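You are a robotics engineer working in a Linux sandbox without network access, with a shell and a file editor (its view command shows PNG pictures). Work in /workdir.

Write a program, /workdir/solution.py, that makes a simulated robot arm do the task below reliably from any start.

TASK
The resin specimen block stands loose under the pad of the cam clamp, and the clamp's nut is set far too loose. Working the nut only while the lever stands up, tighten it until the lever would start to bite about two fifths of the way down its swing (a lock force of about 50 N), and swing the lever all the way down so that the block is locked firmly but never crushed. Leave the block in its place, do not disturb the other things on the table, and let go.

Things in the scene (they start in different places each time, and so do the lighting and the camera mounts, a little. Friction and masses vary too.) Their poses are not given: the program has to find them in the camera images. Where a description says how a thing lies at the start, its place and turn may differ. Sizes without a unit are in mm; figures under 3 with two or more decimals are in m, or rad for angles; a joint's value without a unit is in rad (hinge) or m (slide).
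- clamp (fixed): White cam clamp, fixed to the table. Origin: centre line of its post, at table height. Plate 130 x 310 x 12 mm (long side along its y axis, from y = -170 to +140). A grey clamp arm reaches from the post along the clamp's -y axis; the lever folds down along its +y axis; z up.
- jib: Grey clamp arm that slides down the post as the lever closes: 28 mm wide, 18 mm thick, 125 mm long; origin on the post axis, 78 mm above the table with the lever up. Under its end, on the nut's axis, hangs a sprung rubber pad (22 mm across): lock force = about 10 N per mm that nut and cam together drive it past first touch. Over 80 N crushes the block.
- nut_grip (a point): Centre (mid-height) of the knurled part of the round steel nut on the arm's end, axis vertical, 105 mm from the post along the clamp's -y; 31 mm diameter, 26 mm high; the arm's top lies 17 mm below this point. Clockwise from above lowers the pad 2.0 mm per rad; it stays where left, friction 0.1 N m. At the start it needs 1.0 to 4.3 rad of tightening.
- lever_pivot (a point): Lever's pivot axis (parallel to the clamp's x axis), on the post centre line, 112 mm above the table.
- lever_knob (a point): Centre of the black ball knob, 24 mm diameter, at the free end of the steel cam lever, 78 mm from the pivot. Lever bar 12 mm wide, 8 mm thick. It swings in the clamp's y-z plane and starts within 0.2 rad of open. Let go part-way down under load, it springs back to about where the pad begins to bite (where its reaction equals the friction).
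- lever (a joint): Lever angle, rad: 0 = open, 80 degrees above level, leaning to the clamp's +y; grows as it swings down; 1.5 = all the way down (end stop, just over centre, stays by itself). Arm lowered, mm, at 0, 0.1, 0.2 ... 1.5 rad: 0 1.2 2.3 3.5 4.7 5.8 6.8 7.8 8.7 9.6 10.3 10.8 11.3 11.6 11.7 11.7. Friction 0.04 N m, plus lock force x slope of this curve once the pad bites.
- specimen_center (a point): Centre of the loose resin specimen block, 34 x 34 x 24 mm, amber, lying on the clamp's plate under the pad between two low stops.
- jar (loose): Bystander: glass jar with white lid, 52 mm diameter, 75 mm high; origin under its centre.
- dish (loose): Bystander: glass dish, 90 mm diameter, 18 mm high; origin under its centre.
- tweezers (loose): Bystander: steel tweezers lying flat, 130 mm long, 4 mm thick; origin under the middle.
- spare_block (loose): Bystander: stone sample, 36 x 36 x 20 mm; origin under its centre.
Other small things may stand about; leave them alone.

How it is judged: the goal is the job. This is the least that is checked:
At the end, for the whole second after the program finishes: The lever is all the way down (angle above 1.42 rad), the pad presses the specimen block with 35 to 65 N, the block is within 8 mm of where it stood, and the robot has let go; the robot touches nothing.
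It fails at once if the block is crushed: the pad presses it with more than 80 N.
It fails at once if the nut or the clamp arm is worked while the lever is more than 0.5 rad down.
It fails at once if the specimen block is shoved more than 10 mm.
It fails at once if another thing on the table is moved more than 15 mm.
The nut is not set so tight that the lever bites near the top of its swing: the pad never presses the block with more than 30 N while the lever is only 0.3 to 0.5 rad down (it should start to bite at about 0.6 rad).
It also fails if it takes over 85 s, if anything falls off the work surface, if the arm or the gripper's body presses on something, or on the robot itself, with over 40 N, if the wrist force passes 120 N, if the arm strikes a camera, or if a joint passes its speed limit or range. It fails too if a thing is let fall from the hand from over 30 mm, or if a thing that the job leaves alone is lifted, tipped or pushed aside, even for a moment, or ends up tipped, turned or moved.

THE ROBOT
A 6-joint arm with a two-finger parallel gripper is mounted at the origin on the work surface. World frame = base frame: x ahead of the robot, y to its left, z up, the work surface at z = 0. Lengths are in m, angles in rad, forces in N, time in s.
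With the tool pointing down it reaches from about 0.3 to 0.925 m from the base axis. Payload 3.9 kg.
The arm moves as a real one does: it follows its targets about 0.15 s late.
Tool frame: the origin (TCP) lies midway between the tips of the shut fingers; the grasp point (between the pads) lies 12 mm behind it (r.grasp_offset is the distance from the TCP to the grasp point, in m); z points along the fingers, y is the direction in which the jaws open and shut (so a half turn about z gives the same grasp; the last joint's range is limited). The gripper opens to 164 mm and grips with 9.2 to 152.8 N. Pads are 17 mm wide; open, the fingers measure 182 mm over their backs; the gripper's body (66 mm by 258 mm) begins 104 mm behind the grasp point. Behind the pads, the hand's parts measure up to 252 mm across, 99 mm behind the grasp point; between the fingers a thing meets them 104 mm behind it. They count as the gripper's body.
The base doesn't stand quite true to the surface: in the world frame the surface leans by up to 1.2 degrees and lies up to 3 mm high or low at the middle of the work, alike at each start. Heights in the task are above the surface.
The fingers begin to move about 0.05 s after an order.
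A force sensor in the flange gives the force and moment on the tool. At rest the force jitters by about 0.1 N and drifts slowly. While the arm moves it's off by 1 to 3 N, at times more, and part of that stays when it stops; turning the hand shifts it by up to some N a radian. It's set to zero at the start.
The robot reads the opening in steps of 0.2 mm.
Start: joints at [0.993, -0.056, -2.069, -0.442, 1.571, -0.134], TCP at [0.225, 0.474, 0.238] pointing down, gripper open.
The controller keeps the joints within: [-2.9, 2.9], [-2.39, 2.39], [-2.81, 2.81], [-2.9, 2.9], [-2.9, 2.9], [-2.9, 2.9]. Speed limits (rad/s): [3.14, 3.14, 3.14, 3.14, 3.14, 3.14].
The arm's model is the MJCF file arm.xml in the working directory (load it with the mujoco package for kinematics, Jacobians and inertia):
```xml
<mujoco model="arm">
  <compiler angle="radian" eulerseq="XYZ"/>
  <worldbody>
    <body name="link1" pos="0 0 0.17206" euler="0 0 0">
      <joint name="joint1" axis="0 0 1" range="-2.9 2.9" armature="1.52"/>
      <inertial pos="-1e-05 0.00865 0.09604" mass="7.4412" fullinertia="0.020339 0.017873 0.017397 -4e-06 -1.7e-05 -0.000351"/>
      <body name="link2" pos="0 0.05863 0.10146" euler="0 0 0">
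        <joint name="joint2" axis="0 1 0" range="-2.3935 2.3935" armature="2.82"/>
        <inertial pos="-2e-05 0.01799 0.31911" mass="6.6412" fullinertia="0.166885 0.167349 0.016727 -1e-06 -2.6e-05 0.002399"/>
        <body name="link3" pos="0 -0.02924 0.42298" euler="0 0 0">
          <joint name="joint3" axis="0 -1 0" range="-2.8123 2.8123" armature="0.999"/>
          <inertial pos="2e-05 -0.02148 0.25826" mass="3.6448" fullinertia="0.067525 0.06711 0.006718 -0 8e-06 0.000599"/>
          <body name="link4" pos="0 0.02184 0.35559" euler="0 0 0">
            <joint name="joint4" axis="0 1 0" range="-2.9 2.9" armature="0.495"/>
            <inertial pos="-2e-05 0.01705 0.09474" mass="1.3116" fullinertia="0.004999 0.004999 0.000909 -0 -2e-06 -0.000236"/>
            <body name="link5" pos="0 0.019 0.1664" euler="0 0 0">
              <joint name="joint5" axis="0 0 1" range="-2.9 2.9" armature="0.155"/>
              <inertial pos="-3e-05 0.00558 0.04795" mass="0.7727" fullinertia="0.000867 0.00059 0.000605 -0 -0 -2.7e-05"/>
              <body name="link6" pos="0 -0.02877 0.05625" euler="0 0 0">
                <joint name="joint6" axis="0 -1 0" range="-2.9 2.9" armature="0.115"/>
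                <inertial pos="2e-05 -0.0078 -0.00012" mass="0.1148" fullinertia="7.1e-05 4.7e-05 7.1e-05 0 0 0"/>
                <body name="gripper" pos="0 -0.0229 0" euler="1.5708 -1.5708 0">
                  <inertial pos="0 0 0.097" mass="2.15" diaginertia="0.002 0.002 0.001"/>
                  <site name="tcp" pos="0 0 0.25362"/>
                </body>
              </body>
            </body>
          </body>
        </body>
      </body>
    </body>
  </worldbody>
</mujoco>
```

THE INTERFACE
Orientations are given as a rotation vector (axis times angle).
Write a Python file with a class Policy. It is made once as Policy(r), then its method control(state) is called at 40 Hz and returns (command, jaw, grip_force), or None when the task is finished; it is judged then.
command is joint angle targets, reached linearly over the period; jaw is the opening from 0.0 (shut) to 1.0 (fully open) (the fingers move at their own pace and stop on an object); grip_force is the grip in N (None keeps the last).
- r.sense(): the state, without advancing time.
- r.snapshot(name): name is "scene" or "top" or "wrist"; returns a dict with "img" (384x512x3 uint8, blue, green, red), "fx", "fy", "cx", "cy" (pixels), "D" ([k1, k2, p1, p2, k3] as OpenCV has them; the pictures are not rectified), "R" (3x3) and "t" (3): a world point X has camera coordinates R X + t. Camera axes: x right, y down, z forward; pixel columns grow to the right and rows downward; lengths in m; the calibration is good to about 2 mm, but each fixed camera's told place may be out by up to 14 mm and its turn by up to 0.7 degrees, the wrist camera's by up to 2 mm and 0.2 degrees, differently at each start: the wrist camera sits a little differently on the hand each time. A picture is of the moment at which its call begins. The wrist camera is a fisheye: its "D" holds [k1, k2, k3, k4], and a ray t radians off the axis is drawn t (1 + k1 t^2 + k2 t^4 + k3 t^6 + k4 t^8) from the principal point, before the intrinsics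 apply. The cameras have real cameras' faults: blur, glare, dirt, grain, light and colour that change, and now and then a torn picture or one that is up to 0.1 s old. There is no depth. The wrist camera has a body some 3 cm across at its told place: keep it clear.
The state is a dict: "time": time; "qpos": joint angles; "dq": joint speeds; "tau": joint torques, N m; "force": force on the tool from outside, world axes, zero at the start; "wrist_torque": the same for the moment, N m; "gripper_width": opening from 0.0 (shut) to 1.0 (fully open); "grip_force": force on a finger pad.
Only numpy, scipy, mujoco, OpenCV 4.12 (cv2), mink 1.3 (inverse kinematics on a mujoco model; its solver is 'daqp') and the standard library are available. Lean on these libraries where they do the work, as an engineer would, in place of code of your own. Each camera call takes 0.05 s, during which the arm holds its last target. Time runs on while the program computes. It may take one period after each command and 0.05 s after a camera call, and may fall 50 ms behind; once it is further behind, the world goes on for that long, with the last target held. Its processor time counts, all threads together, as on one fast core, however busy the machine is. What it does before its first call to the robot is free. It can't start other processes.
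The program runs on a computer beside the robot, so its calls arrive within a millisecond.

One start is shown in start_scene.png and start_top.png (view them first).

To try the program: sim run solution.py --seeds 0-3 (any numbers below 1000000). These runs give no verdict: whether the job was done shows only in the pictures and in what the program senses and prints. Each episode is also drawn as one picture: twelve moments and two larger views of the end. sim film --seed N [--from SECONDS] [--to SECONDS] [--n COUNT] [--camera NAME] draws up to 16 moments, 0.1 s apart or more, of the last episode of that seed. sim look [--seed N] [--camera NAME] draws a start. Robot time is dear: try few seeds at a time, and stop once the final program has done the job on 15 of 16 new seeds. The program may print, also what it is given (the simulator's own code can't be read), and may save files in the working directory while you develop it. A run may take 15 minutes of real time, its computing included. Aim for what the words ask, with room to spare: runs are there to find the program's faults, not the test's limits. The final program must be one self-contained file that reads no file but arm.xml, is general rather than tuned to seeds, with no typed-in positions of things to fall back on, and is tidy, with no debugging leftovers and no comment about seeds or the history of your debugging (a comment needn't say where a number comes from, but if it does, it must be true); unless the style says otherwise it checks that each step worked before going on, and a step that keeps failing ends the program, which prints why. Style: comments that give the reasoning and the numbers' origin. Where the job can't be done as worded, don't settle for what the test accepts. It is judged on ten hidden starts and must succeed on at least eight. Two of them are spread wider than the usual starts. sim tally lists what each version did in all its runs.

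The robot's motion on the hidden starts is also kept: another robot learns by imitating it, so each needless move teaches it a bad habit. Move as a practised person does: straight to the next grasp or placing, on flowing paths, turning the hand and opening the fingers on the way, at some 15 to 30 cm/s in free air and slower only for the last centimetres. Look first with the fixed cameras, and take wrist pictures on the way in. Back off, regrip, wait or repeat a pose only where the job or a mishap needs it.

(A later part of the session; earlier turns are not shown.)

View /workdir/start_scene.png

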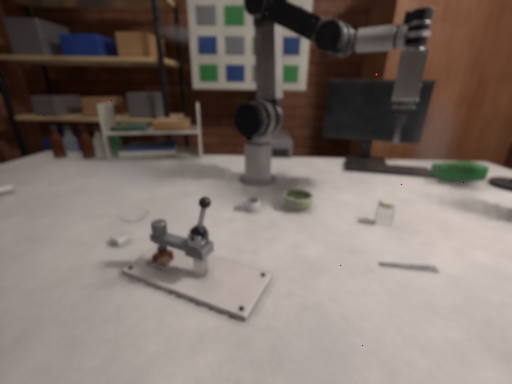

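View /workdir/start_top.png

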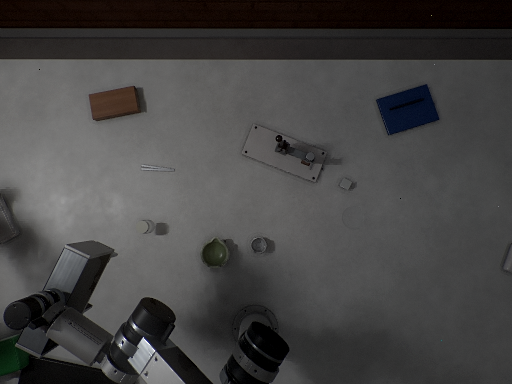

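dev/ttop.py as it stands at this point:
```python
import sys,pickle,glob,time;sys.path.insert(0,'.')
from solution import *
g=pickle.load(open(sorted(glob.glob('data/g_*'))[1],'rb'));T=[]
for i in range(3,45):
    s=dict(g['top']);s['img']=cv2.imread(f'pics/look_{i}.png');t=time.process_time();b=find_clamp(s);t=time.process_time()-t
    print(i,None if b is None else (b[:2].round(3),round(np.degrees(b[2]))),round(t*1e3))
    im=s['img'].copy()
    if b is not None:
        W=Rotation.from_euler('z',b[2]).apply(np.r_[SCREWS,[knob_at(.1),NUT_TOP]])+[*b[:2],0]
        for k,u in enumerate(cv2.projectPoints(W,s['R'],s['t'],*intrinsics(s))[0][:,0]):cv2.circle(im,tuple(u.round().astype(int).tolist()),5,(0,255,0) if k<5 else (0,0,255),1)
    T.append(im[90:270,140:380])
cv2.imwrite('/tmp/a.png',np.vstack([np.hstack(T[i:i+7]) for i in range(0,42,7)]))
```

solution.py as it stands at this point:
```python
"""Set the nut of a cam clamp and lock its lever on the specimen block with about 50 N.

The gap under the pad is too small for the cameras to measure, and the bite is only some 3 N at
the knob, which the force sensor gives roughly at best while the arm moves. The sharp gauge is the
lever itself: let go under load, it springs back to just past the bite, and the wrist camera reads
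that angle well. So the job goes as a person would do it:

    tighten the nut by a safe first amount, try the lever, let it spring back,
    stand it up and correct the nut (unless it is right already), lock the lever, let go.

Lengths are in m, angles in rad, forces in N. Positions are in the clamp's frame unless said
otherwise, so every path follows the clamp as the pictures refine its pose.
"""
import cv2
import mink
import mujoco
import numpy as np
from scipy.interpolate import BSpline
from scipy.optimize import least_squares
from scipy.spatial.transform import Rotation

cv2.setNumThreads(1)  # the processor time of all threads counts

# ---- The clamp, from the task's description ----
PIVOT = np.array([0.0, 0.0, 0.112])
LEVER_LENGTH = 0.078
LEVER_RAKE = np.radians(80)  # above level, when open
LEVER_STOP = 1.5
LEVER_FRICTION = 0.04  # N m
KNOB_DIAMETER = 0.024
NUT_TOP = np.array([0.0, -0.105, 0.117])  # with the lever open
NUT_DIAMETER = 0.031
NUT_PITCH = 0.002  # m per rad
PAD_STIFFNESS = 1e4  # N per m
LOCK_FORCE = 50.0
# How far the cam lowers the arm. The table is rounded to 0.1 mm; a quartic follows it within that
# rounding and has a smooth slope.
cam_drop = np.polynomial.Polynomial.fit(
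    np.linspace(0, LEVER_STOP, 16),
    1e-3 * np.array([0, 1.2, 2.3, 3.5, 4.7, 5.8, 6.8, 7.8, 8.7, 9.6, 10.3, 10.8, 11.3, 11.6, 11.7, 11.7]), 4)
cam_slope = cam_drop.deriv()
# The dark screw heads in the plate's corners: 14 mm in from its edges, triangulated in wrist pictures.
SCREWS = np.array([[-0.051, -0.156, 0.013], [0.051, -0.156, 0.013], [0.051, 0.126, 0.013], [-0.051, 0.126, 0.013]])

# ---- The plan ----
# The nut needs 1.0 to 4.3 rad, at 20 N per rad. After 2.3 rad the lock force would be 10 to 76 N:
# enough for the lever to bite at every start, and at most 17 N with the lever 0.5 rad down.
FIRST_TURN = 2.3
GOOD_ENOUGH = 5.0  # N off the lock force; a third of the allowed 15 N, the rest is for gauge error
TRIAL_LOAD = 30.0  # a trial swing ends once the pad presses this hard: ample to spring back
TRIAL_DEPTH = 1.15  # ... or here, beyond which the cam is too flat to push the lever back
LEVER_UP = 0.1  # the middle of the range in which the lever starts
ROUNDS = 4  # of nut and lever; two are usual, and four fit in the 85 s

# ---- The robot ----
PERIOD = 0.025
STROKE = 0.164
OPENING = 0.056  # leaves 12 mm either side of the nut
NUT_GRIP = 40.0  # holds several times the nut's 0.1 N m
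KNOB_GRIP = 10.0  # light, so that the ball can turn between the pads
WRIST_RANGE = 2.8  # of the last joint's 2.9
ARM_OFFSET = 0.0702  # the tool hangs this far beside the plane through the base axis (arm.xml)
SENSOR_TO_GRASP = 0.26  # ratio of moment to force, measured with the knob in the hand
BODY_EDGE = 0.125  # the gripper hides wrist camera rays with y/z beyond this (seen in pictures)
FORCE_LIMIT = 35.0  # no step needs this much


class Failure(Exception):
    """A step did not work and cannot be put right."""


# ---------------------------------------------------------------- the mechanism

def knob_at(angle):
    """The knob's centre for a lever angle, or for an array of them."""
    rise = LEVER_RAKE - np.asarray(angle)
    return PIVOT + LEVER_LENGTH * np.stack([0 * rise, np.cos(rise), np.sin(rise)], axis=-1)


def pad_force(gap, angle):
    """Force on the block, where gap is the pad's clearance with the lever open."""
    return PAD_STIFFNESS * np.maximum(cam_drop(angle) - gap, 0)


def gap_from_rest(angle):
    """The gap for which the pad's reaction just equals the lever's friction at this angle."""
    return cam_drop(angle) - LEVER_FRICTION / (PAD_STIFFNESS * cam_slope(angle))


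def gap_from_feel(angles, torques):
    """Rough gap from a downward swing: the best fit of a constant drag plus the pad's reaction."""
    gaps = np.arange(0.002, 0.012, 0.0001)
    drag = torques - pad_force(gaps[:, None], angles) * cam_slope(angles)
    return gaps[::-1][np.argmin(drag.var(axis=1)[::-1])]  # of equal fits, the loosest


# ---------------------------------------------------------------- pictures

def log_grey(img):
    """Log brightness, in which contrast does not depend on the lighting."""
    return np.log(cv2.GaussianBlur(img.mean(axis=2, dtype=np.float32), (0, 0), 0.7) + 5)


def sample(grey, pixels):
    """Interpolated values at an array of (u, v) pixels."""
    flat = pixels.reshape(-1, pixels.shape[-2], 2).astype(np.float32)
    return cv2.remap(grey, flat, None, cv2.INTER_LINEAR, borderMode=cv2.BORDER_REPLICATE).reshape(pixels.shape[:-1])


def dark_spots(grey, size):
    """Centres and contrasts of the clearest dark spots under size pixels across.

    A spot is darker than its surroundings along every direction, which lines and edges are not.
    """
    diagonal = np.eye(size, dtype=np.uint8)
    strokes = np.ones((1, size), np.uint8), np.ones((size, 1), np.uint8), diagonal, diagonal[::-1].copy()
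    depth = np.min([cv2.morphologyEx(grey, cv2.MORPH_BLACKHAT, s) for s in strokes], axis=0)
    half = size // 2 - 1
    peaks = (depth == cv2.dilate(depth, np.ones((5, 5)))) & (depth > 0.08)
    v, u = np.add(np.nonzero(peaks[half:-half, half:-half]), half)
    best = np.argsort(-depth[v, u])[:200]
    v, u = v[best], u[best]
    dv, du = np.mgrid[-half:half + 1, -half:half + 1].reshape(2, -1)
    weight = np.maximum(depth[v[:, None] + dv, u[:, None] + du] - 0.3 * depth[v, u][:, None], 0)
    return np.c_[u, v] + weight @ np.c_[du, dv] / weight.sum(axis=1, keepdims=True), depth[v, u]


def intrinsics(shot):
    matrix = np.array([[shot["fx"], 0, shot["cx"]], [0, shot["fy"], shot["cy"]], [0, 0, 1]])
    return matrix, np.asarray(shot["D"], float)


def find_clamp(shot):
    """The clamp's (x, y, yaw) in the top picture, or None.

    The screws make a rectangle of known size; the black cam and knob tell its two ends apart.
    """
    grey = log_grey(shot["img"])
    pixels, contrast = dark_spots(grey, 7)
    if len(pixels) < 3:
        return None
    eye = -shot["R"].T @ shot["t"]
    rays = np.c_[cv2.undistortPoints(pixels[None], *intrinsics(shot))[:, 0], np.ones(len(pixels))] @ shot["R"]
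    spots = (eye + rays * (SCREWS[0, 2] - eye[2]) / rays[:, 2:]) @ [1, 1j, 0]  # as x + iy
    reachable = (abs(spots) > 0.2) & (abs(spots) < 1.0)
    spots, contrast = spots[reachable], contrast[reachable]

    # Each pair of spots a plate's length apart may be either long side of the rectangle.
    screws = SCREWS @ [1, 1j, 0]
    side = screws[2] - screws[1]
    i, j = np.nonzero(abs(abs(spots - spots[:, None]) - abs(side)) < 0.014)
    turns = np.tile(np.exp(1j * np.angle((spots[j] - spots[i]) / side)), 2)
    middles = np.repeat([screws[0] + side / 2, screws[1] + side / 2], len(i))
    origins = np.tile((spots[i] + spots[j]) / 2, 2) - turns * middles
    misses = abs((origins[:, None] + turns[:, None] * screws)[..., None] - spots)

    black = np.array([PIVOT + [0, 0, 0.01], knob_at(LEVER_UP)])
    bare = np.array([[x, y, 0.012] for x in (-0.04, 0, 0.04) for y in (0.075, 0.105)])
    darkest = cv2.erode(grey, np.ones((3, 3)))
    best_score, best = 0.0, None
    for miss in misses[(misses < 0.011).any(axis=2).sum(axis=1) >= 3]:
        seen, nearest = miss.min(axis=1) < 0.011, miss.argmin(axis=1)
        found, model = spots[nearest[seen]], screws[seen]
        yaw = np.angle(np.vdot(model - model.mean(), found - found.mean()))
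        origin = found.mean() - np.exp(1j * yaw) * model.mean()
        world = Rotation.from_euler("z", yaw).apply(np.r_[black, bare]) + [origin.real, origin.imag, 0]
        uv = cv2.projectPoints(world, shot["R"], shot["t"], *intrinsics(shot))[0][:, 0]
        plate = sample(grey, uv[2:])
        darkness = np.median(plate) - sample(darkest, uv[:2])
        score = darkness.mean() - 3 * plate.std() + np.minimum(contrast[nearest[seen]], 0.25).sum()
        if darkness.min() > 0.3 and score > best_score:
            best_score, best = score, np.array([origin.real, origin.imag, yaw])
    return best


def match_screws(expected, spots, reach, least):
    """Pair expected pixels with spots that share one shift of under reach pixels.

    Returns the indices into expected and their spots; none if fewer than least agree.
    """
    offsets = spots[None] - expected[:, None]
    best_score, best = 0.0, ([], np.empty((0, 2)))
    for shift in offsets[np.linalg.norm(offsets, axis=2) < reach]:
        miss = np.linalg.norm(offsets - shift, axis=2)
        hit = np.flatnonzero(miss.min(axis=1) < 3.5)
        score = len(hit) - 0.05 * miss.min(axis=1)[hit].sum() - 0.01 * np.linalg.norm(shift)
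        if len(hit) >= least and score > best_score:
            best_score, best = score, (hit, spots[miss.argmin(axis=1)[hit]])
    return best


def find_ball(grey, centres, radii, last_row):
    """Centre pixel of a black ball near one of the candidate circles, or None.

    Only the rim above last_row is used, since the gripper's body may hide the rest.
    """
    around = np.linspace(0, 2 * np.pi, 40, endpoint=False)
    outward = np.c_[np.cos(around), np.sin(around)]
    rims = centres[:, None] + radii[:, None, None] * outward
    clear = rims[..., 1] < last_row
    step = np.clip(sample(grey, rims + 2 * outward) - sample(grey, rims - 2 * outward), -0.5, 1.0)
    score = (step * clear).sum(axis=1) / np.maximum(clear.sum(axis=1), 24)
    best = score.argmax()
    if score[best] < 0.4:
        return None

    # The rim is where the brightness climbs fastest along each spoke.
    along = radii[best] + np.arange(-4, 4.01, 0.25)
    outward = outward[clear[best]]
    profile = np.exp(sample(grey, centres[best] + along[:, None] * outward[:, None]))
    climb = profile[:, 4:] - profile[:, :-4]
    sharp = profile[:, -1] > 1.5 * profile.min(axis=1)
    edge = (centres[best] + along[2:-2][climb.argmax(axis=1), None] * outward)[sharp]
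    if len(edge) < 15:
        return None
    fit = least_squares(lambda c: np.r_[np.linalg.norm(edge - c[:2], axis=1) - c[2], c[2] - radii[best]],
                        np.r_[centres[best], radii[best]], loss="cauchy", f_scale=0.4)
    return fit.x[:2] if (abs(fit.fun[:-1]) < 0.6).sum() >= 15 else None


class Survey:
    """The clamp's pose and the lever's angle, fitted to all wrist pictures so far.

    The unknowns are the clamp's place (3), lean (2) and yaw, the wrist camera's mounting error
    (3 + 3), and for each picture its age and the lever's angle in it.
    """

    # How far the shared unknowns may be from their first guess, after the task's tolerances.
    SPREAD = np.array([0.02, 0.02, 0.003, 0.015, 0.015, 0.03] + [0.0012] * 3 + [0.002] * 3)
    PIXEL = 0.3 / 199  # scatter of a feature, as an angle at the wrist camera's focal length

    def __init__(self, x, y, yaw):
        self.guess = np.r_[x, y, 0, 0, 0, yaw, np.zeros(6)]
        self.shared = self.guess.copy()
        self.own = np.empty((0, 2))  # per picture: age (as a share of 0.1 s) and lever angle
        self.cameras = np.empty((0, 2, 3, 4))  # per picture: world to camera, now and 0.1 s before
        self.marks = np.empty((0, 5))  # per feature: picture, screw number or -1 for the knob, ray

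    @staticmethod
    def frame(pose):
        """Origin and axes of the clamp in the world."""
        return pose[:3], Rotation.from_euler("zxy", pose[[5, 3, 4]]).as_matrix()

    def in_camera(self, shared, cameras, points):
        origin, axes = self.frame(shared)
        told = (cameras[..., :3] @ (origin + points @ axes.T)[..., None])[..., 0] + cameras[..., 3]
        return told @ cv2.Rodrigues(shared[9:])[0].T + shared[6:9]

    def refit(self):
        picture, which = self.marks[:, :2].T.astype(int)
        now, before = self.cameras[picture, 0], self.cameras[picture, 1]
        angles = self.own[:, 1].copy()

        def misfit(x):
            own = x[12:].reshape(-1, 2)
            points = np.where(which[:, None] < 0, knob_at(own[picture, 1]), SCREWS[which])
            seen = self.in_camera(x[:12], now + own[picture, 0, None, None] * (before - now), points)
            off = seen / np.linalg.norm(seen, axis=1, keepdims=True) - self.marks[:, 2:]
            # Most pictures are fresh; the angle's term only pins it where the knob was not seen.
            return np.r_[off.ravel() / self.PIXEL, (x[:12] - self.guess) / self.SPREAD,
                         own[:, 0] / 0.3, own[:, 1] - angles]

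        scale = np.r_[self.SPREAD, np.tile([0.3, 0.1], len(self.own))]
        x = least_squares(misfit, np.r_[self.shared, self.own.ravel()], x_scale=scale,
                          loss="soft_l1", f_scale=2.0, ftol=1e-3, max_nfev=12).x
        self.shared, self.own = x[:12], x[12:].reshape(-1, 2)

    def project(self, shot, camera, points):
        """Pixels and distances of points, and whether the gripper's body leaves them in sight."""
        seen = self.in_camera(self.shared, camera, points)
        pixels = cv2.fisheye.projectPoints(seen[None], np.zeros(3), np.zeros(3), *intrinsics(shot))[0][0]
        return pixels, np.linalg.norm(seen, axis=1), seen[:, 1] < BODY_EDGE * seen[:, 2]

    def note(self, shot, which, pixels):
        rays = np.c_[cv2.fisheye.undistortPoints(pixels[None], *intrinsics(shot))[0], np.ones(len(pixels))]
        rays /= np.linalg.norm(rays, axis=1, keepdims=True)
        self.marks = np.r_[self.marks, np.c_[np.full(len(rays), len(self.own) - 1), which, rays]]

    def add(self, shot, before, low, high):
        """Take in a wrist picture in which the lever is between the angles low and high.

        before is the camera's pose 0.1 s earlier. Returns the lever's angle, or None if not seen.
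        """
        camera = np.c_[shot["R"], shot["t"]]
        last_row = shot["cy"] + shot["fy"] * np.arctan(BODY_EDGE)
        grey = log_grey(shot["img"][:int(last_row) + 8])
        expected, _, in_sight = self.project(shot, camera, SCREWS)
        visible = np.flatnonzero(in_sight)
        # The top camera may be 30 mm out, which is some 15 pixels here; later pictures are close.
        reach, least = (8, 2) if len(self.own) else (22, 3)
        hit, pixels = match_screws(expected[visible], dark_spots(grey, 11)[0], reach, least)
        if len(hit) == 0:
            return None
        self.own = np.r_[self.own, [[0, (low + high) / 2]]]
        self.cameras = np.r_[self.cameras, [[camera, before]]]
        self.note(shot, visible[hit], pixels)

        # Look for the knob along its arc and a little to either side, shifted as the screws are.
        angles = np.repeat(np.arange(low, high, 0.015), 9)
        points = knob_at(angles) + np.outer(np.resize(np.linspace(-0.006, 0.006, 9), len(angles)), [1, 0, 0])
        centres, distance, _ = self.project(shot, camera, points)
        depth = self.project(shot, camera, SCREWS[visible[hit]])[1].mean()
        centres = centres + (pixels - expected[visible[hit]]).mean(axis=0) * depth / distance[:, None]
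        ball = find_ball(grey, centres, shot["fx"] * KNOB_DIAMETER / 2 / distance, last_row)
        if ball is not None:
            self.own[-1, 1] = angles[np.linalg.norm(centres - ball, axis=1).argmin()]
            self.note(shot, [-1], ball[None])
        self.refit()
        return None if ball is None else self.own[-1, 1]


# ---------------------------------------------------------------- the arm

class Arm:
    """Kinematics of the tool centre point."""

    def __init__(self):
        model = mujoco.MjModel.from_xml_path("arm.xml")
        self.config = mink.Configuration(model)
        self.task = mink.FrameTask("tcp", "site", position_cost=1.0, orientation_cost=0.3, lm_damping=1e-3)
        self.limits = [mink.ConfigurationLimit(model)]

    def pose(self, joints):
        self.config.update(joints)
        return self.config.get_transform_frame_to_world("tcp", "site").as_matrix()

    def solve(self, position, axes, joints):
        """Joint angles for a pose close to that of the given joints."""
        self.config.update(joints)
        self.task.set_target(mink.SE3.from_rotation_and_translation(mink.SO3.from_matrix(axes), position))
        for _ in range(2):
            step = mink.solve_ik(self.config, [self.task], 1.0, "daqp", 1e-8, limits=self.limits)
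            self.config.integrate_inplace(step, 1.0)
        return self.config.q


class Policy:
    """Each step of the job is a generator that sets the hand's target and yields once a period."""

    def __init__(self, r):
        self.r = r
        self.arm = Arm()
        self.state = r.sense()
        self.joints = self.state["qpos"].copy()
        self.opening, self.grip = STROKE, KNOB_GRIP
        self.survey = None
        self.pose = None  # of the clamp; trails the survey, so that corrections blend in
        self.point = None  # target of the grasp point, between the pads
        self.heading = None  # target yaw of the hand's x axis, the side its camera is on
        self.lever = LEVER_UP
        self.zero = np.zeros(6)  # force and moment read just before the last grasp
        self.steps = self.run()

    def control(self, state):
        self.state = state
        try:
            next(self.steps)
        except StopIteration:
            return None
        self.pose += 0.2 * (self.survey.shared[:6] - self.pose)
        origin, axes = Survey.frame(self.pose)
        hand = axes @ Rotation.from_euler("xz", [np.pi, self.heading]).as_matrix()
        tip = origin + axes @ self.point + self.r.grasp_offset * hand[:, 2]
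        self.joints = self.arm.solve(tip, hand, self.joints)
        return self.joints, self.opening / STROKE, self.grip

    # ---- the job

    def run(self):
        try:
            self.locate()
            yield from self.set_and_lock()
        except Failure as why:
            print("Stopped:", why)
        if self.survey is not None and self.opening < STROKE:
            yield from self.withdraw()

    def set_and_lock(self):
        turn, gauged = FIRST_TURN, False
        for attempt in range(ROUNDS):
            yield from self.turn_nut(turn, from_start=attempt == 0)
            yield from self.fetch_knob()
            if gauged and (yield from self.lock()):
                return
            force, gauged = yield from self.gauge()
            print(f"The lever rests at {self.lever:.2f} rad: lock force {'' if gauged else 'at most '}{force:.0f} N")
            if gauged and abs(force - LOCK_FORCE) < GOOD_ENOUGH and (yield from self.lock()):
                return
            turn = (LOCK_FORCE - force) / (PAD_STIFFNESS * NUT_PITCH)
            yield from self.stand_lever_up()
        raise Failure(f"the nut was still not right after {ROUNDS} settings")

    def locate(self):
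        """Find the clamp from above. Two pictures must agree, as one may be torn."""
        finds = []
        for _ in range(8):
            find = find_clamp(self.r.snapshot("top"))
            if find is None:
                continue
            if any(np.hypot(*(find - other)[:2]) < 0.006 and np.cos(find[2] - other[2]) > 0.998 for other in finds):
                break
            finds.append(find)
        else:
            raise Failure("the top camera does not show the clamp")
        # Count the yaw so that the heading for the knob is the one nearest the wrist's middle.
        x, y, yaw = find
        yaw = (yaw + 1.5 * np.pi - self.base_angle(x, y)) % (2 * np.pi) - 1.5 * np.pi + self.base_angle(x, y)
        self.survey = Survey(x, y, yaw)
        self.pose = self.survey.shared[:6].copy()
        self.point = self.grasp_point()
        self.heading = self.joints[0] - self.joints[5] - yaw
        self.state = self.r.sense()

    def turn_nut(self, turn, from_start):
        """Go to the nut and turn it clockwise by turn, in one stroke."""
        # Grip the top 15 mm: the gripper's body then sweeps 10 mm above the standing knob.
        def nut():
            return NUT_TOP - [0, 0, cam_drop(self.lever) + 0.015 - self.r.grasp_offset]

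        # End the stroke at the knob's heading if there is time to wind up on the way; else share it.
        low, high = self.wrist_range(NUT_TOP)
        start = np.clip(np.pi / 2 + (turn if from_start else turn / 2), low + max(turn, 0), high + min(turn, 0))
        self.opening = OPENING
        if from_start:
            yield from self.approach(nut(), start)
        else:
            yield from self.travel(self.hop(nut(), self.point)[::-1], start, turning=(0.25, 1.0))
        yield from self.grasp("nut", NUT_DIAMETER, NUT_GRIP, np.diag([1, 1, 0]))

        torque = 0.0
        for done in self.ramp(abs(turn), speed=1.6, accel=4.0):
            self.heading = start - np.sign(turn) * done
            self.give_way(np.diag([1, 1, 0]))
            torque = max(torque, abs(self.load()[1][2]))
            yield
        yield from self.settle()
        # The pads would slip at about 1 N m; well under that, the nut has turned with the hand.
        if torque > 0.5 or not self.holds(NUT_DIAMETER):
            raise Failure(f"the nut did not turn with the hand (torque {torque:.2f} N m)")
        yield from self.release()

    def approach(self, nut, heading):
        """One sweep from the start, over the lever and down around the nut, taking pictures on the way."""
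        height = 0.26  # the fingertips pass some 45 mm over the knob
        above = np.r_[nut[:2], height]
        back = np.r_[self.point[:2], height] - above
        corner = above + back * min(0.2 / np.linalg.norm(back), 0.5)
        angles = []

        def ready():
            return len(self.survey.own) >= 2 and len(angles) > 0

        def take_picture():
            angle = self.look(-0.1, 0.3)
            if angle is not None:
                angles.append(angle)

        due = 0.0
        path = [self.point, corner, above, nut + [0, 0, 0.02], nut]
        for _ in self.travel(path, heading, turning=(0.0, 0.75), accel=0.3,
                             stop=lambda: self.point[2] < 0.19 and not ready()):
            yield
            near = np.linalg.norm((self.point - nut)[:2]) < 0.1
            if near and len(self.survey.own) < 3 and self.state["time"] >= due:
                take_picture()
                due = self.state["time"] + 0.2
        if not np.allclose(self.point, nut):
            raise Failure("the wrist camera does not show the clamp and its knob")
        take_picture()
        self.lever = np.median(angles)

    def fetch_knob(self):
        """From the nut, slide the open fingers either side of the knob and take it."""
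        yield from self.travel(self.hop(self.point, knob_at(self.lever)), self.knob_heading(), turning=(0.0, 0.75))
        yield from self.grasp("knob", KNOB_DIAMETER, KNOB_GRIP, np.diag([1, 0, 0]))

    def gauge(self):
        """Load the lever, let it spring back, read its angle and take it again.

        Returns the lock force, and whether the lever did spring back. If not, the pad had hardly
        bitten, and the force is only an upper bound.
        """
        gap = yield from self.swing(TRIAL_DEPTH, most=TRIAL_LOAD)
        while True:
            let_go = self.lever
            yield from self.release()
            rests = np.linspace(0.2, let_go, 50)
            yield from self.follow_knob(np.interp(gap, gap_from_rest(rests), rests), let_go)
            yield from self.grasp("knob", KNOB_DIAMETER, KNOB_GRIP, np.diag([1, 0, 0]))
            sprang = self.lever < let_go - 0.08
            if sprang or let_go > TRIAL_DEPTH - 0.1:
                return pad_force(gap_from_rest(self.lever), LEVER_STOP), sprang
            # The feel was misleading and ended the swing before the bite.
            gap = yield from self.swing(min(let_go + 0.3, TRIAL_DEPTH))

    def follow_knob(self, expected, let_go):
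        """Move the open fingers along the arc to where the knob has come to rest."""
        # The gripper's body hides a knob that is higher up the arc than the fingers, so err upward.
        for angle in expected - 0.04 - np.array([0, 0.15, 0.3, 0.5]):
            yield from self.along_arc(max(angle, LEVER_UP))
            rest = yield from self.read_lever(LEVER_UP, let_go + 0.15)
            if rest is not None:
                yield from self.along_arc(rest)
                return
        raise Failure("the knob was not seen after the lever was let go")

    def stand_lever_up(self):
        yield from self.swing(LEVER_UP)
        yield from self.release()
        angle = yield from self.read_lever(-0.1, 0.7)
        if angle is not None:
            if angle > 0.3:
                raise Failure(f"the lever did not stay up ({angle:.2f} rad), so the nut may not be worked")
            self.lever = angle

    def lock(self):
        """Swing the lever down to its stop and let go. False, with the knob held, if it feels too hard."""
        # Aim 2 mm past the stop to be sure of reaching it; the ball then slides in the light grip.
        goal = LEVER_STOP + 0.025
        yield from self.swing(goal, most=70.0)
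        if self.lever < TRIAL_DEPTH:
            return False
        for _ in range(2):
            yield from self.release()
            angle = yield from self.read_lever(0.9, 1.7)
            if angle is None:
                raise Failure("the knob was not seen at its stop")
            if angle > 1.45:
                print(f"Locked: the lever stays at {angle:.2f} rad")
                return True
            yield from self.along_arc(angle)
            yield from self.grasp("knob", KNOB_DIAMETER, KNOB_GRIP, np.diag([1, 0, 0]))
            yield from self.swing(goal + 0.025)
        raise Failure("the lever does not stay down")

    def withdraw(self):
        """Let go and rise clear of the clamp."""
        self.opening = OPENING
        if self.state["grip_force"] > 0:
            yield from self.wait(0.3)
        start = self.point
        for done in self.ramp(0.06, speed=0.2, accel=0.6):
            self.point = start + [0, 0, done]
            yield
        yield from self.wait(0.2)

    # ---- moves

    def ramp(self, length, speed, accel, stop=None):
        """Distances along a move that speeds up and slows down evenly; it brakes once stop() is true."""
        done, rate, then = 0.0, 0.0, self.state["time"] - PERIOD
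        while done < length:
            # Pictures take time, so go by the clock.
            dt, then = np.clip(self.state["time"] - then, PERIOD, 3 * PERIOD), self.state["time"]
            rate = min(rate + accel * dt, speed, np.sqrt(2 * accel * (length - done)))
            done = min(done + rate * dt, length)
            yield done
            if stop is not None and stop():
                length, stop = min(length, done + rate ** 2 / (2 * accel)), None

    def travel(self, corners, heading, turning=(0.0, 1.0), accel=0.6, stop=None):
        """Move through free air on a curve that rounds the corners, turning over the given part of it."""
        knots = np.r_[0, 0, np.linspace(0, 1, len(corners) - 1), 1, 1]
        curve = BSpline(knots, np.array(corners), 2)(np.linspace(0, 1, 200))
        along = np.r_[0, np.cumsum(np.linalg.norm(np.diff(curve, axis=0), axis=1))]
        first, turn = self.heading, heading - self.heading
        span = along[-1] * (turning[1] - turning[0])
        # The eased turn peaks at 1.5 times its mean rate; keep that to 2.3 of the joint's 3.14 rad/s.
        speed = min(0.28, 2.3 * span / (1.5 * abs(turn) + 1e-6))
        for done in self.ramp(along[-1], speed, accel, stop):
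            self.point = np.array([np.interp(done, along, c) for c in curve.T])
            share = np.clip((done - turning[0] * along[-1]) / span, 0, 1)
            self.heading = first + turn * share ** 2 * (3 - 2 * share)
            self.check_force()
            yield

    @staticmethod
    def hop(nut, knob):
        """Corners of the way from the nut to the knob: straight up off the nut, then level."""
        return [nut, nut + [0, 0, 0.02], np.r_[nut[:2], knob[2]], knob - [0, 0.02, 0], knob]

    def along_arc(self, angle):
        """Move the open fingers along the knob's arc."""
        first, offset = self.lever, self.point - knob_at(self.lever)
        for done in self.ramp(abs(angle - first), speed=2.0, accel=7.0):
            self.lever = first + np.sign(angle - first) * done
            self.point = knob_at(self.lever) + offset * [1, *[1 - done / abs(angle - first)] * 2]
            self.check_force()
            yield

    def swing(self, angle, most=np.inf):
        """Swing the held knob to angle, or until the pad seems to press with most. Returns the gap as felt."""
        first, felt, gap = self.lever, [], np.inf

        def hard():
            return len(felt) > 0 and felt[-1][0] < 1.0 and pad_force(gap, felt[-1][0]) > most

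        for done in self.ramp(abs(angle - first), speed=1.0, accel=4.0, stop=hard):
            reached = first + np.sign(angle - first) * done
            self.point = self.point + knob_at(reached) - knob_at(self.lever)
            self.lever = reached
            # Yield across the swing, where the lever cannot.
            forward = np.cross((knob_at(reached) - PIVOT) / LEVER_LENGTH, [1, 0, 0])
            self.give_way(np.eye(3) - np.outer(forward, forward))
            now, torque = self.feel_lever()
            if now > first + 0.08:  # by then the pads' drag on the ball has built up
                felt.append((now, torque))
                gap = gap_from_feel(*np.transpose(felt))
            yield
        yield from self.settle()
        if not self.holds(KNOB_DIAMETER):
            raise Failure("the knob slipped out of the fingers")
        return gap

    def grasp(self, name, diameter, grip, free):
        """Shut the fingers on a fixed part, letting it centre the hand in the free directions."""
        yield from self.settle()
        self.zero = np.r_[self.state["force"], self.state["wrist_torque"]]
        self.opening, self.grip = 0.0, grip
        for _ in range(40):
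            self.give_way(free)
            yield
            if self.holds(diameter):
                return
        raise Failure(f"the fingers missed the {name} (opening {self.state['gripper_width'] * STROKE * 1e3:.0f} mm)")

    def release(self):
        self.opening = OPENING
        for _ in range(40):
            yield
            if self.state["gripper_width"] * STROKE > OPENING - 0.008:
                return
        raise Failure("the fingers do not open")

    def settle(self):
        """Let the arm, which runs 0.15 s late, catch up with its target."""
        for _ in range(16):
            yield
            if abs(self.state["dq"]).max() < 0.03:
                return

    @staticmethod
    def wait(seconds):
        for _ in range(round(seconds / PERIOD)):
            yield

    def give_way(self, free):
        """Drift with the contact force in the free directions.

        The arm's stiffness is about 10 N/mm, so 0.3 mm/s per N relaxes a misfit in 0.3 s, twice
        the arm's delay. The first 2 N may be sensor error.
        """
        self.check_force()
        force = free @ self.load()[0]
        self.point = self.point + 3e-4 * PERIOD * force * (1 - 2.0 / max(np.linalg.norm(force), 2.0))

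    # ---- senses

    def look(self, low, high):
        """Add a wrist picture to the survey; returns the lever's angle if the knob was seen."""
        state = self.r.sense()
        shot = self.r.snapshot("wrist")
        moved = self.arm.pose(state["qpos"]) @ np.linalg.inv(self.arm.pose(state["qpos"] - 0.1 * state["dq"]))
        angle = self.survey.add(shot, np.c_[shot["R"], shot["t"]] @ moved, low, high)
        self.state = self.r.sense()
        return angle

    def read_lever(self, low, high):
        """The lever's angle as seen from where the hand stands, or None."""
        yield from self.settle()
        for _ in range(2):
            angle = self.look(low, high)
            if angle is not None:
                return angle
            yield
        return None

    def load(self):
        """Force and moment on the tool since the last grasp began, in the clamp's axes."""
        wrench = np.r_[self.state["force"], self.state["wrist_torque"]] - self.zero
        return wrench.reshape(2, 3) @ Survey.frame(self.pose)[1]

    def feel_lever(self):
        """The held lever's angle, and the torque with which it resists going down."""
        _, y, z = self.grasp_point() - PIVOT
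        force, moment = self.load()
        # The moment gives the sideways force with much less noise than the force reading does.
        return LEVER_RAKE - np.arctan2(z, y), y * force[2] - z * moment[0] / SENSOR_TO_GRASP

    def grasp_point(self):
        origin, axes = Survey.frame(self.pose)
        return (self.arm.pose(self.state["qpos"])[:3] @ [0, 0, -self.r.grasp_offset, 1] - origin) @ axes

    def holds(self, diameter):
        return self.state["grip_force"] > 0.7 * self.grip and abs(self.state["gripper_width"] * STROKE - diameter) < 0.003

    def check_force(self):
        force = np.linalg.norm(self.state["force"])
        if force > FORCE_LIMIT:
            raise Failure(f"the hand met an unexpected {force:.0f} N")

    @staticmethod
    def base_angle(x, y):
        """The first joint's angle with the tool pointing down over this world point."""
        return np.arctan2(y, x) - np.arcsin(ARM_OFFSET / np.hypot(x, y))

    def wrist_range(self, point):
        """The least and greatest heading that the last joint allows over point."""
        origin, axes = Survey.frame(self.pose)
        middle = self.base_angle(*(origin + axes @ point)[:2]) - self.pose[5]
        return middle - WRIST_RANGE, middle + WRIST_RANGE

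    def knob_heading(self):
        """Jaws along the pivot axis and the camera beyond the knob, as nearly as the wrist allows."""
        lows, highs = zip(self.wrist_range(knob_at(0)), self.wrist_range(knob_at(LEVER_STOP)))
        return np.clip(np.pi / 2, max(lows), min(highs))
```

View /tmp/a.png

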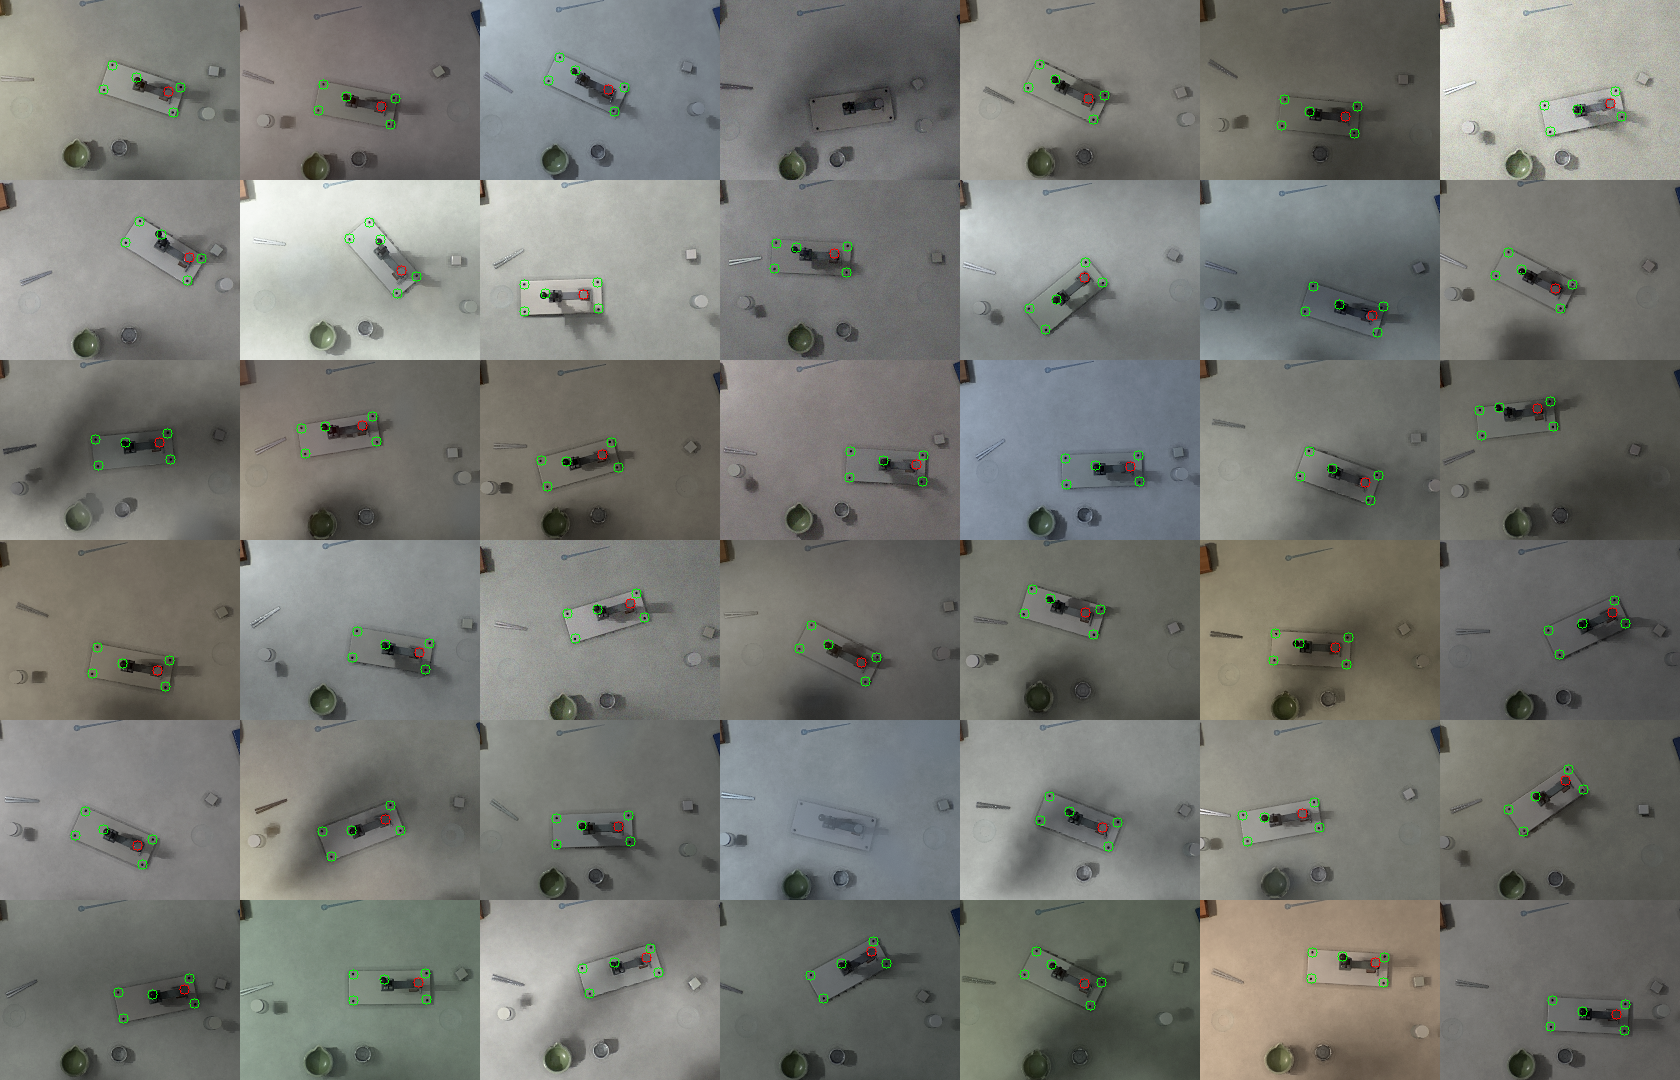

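```bash
cd /workdir; python - <<'E'
s=open('solution.py').read()
a=s.index('def dark_spots');b=s.index('def intrinsics')
s=s[:a]+'''def dark_spots(grey, size):
    """Centres of the clearest dark spots under size pixels across.

    A spot is darker than its surroundings along every direction, which lines and edges are not.
    Spots are ranked against the unevenness around them, since glare may leave them faint.
    """
    diagonal = np.eye(size, dtype=np.uint8)
    strokes = np.ones((1, size), np.uint8), np.ones((size, 1), np.uint8), diagonal, diagonal[::-1].copy()
    depth = np.min([cv2.morphologyEx(grey, cv2.MORPH_BLACKHAT, s) for s in strokes], axis=0)
    half = size // 2 - 1
    peaks = (depth == cv2.dilate(depth, np.ones((5, 5)))) & (depth > 0.03)
    v, u = np.add(np.nonzero(peaks[half:-half, half:-half]), half)
    if len(u) == 0:
        return np.empty((0, 2))
    ring = sample(grey, np.c_[u, v][:, None] + (half + 0.5) * spokes(12))
    best = np.argsort(-depth[v, u] / (ring.std(axis=1) + 0.03))[:60]
    v, u = v[best], u[best]
    dv, du = np.mgrid[-half:half + 1, -half:half + 1].reshape(2, -1)
    weight = np.maximum(depth[v[:, None] + dv, u[:, None] + du] - 0.3 * depth[v, u][:, None], 0)
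    return np.c_[u, v] + weight @ np.c_[du, dv] / weight.sum(axis=1, keepdims=True)


def spokes(count):
    around = np.linspace(0, 2 * np.pi, count, endpoint=False)
    return np.c_[np.cos(around), np.sin(around)]


'''+s[b:]
s=s.replace("pixels, contrast = dark_spots(grey, 7)","pixels = dark_spots(grey, 7)")
s=s.replace('''    reachable = (abs(spots) > 0.2) & (abs(spots) < 1.0)
    spots, contrast = spots[reachable], contrast[reachable]
''','')
s=s.replace("dark_spots(grey, 11)[0]","dark_spots(grey, 11)")
s=s.replace('''    around = np.linspace(0, 2 * np.pi, 40, endpoint=False)
    outward = np.c_[np.cos(around), np.sin(around)]
''','''    outward = spokes(40)
''')
a=s.index('    black = np.array');b=s.index('def match_screws')
s=s[:a]+'''    # A sketch of the clamp, as points with their darkness: cam, knob, screws, arm, bare plate.
    sketch = np.array(
        [[0, y, 0.122, 1.0] for y in (-0.006, 0, 0.006)] + [[*knob_at(a), 1.0] for a in (0.05, 0.1, 0.15)]
        + [[*screw, 0.6] for screw in SCREWS] + [[0, y, 0.087, 0.4] for y in (-0.04, -0.055, -0.07)]
        + [[x, y, 0.012, 0] for x in (-0.035, 0, 0.035) for y in (-0.158, 0.09, 0.11, 0.13)]
        + [[x, y, 0.012, 0] for x in (-0.053, 0.053) for y in (-0.135, 0.06, 0.085, 0.11)])
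    best_score, best = 0.6, None
    for miss in misses[(misses < 0.011).any(axis=2).sum(axis=1) >= 3]:
        seen, nearest = miss.min(axis=1) < 0.011, miss.argmin(axis=1)
        found, model = spots[nearest[seen]], screws[seen]
        yaw = np.angle(np.vdot(model - model.mean(), found - found.mean()))
        origin = found.mean() - np.exp(1j * yaw) * model.mean()
        world = Rotation.from_euler("z", yaw).apply(sketch[:, :3]) + [origin.real, origin.imag, 0]
        uv = cv2.projectPoints(world, shot["R"], shot["t"], *intrinsics(shot))[0][:, 0]
        score = np.corrcoef(sketch[:, 3], -sample(grey, uv))[0, 1] - 0.1 * (~seen).sum()
        if score > best_score:
            best_score, best = score, np.array([origin.real, origin.imag, yaw])
    return best


'''+s[b:]
s=s.replace("the black cam and knob tell its two ends apart.","likeness to a sketch of the clamp picks the true\n    one and tells its two ends apart.")
open('solution.py','w').write(s)
E
for s in $(seq 50 91); do sim look --seed $s --camera top >/dev/null; done
cat > dev/ttop.py <<'E'
import sys,pickle,glob,time
src=open('solution.py').read().replace("        if score > best_score:\n            best_score, best = score, np.array([origin","        SC.append((round(score,2),origin,yaw))\n        if score > best_score:\n            best_score, best = score, np.array([origin")
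exec(src)
g=pickle.load(open(sorted(glob.glob('data/g_*'))[1],'rb'));T=[]
for i in range(3,87):
    SC=[]
    s=dict(g['top']);s['img']=cv2.imread(f'pics/look_{i}.png');t=time.process_time();b=find_clamp(s);t=time.process_time()-t
    SC.sort(key=lambda x:-x[0]);o=[x[0] for x in SC if abs(x[1]-SC[0][1])>.015 or np.cos(x[2]-SC[0][2])<.9]
    print(i,None if b is None else (b[:2].round(3).tolist(),round(np.degrees(b[2]))),round(t*1e3),SC[0][0] if SC else 0,o[0] if o else 0)
    im=s['img'].copy()
    if b is not None:
        W=Rotation.from_euler('z',b[2]).apply(np.r_[SCREWS,[knob_at(.1),NUT_TOP]])+[*b[:2],0]
        for k,u in enumerate(cv2.projectPoints(W,s['R'],s['t'],*intrinsics(s))[0][:,0]):cv2.circle(im,tuple(u.round().astype(int).tolist()),5,(0,255,0) if k<5 else (0,0,255),1)
    T.append(im[100:250,165:365])
cv2.imwrite('/tmp/a.png',np.vstack([np.hstack(T[i:i+7]) for i in range(0,84,7)]))
E
python dev/ttop.py | paste - -
```

View /tmp/a.png

```text
3 ([0.573, -0.083], -18) 22 0.82 0.67	4 ([0.509, 0.017], -11) 17 0.93 0.74
5 ([0.592, 0.056], -25) 20 0.94 0.47	6 ([0.484, -0.042], 9) 22 0.9 0.62
7 ([0.562, 0.056], -25) 20 0.95 0.67	8 ([0.462, 0.007], -5) 20 0.92 0.76
9 ([0.477, -0.086], 12) 25 0.96 0.54	10 ([0.647, -0.167], -32) 23 0.86 0.64
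11 ([0.624, -0.089], -49) 23 0.88 0.53	12 ([0.456, 0.153], 2) 25 0.96 0.53
13 ([0.611, 0.117], -2) 23 0.87 0.6	14 ([0.452, 0.054], 40) 27 0.97 0.46
15 ([0.414, -0.085], -17) 21 0.94 0.7	16 ([0.529, 0.103], -27) 21 0.91 0.78
17 ([0.563, -0.046], 6) 18 0.96 0.66	18 ([0.618, 0.086], 10) 17 0.95 0.48
19 ([0.502, 0.086], 16) 23 0.91 0.67	20 ([0.5, -0.174], -3) 20 0.93 0.5
21 ([0.484, -0.082], 2) 18 0.93 0.64	22 ([0.469, -0.067], -19) 22 0.94 0.74
23 ([0.684, 0.177], 7) 19 0.91 0.4	24 ([0.421, -0.039], -10) 19 0.95 0.77
25 ([0.486, -0.115], -9) 19 0.93 0.4	26 ([0.613, -0.019], 17) 18 0.97 0.5
27 ([0.478, 0.01], -26) 20 0.95 0.65	28 ([0.639, 0.073], -16) 23 0.95 0.7
29 ([0.489, 0.039], -3) 29 0.92 0.63	30 ([0.567, -0.103], 25) 23 0.94 0.44
31 ([0.449, -0.001], 157) 23 0.81 0.77	32 ([0.476, -0.001], 21) 18 0.97 0.61
33 ([0.483, 0.031], 2) 19 0.94 0.54	34 ([0.499, -0.001], 167) 24 0.87 0.82
35 ([0.523, 0.009], -21) 20 0.97 0.75	36 ([0.514, 0.155], 11) 20 0.95 0.54
37 ([0.594, 0.057], 35) 22 0.97 0.3	38 ([0.527, -0.137], 12) 21 0.93 0.64
39 ([0.574, -0.112], 1) 19 0.94 0.58	40 ([0.636, -0.076], 17) 20 0.95 0.66
41 ([0.636, -0.031], 29) 21 0.96 0.63	42 ([0.614, 0.069], -26) 22 0.92 0.63
43 ([0.652, -0.104], -3) 24 0.94 0.51	44 ([0.464, -0.104], -3) 20 0.93 0.69
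45 ([0.574, 0.111], 12) 21 0.92 0.46	46 ([0.577, -0.042], -17) 22 0.94 0.54
47 ([0.66, -0.034], -36) 19 0.97 0.75	48 ([0.452, -0.052], 27) 18 0.95 0.6
49 ([0.545, -0.103], -24) 26 0.93 0.75	50 ([0.656, 0.031], -19) 29 0.89 0.48
51 ([0.665, -0.022], 17) 17 0.96 0.35	52 ([0.617, -0.111], -5) 19 0.86 0.52
53 ([0.513, -0.0], -34) 22 0.96 0.63	54 ([0.638, 0.176], -19) 24 0.94 0.47
55 ([0.559, -0.222], -6) 19 0.94 0.55	56 ([0.437, 0.091], 38) 19 0.92 0.65
57 ([0.583, 0.122], 10) 21 0.88 0.49	58 ([0.638, 0.184], 6) 18 0.87 0.49
59 ([0.535, 0.113], -18) 21 0.74 0.69	60 ([0.596, -0.073], 1) 25 0.87 0.57
61 ([0.563, 0.091], 35) 19 0.93 0.61	62 ([0.538, -0.121], 2) 19 0.98 0.72
63 ([0.463, 0.082], 15) 18 0.94 0.56	64 ([0.566, 0.051], 38) 19 0.93 0.43
65 ([0.506, -0.066], 6) 18 0.94 0.75	66 ([0.509, 0.052], 11) 17 0.81 0.55
67 ([0.525, -0.143], -31) 22 0.89 0.49	68 ([0.441, -0.092], 10) 17 0.94 0.69
69 ([0.505, 0.102], 39) 18 0.94 0.35	70 ([0.568, -0.162], -14) 17 0.89 0.69
71 ([0.599, 0.019], 10) 18 0.94 0.36	72 ([0.554, -0.096], -39) 18 0.93 0.56
73 ([0.621, 0.181], 23) 20 0.94 0.39	74 ([0.608, 0.01], 8) 17 0.94 0.52
75 ([0.491, 0.001], 11) 23 0.8 0.61	76 ([0.475, -0.013], -7) 20 0.89 0.54
77 ([0.654, -0.022], 28) 23 0.9 0.42	78 ([0.457, -0.079], 4) 17 0.93 0.72
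79 ([0.483, 0.188], 36) 18 0.93 0.59	80 ([0.568, 0.096], 7) 15 0.92 0.69
81 ([0.619, -0.12], -16) 18 0.95 0.63	82 ([0.608, 0.103], -8) 19 0.87 0.48
83 ([0.454, 0.063], 7) 19 0.92 0.83	84 ([0.58, -0.081], -38) 18 0.95 0.57
85 ([0.45, 0.134], 32) 17 0.92 0.53	86 ([0.62, 0.041], 4) 17 0.94 0.4
```

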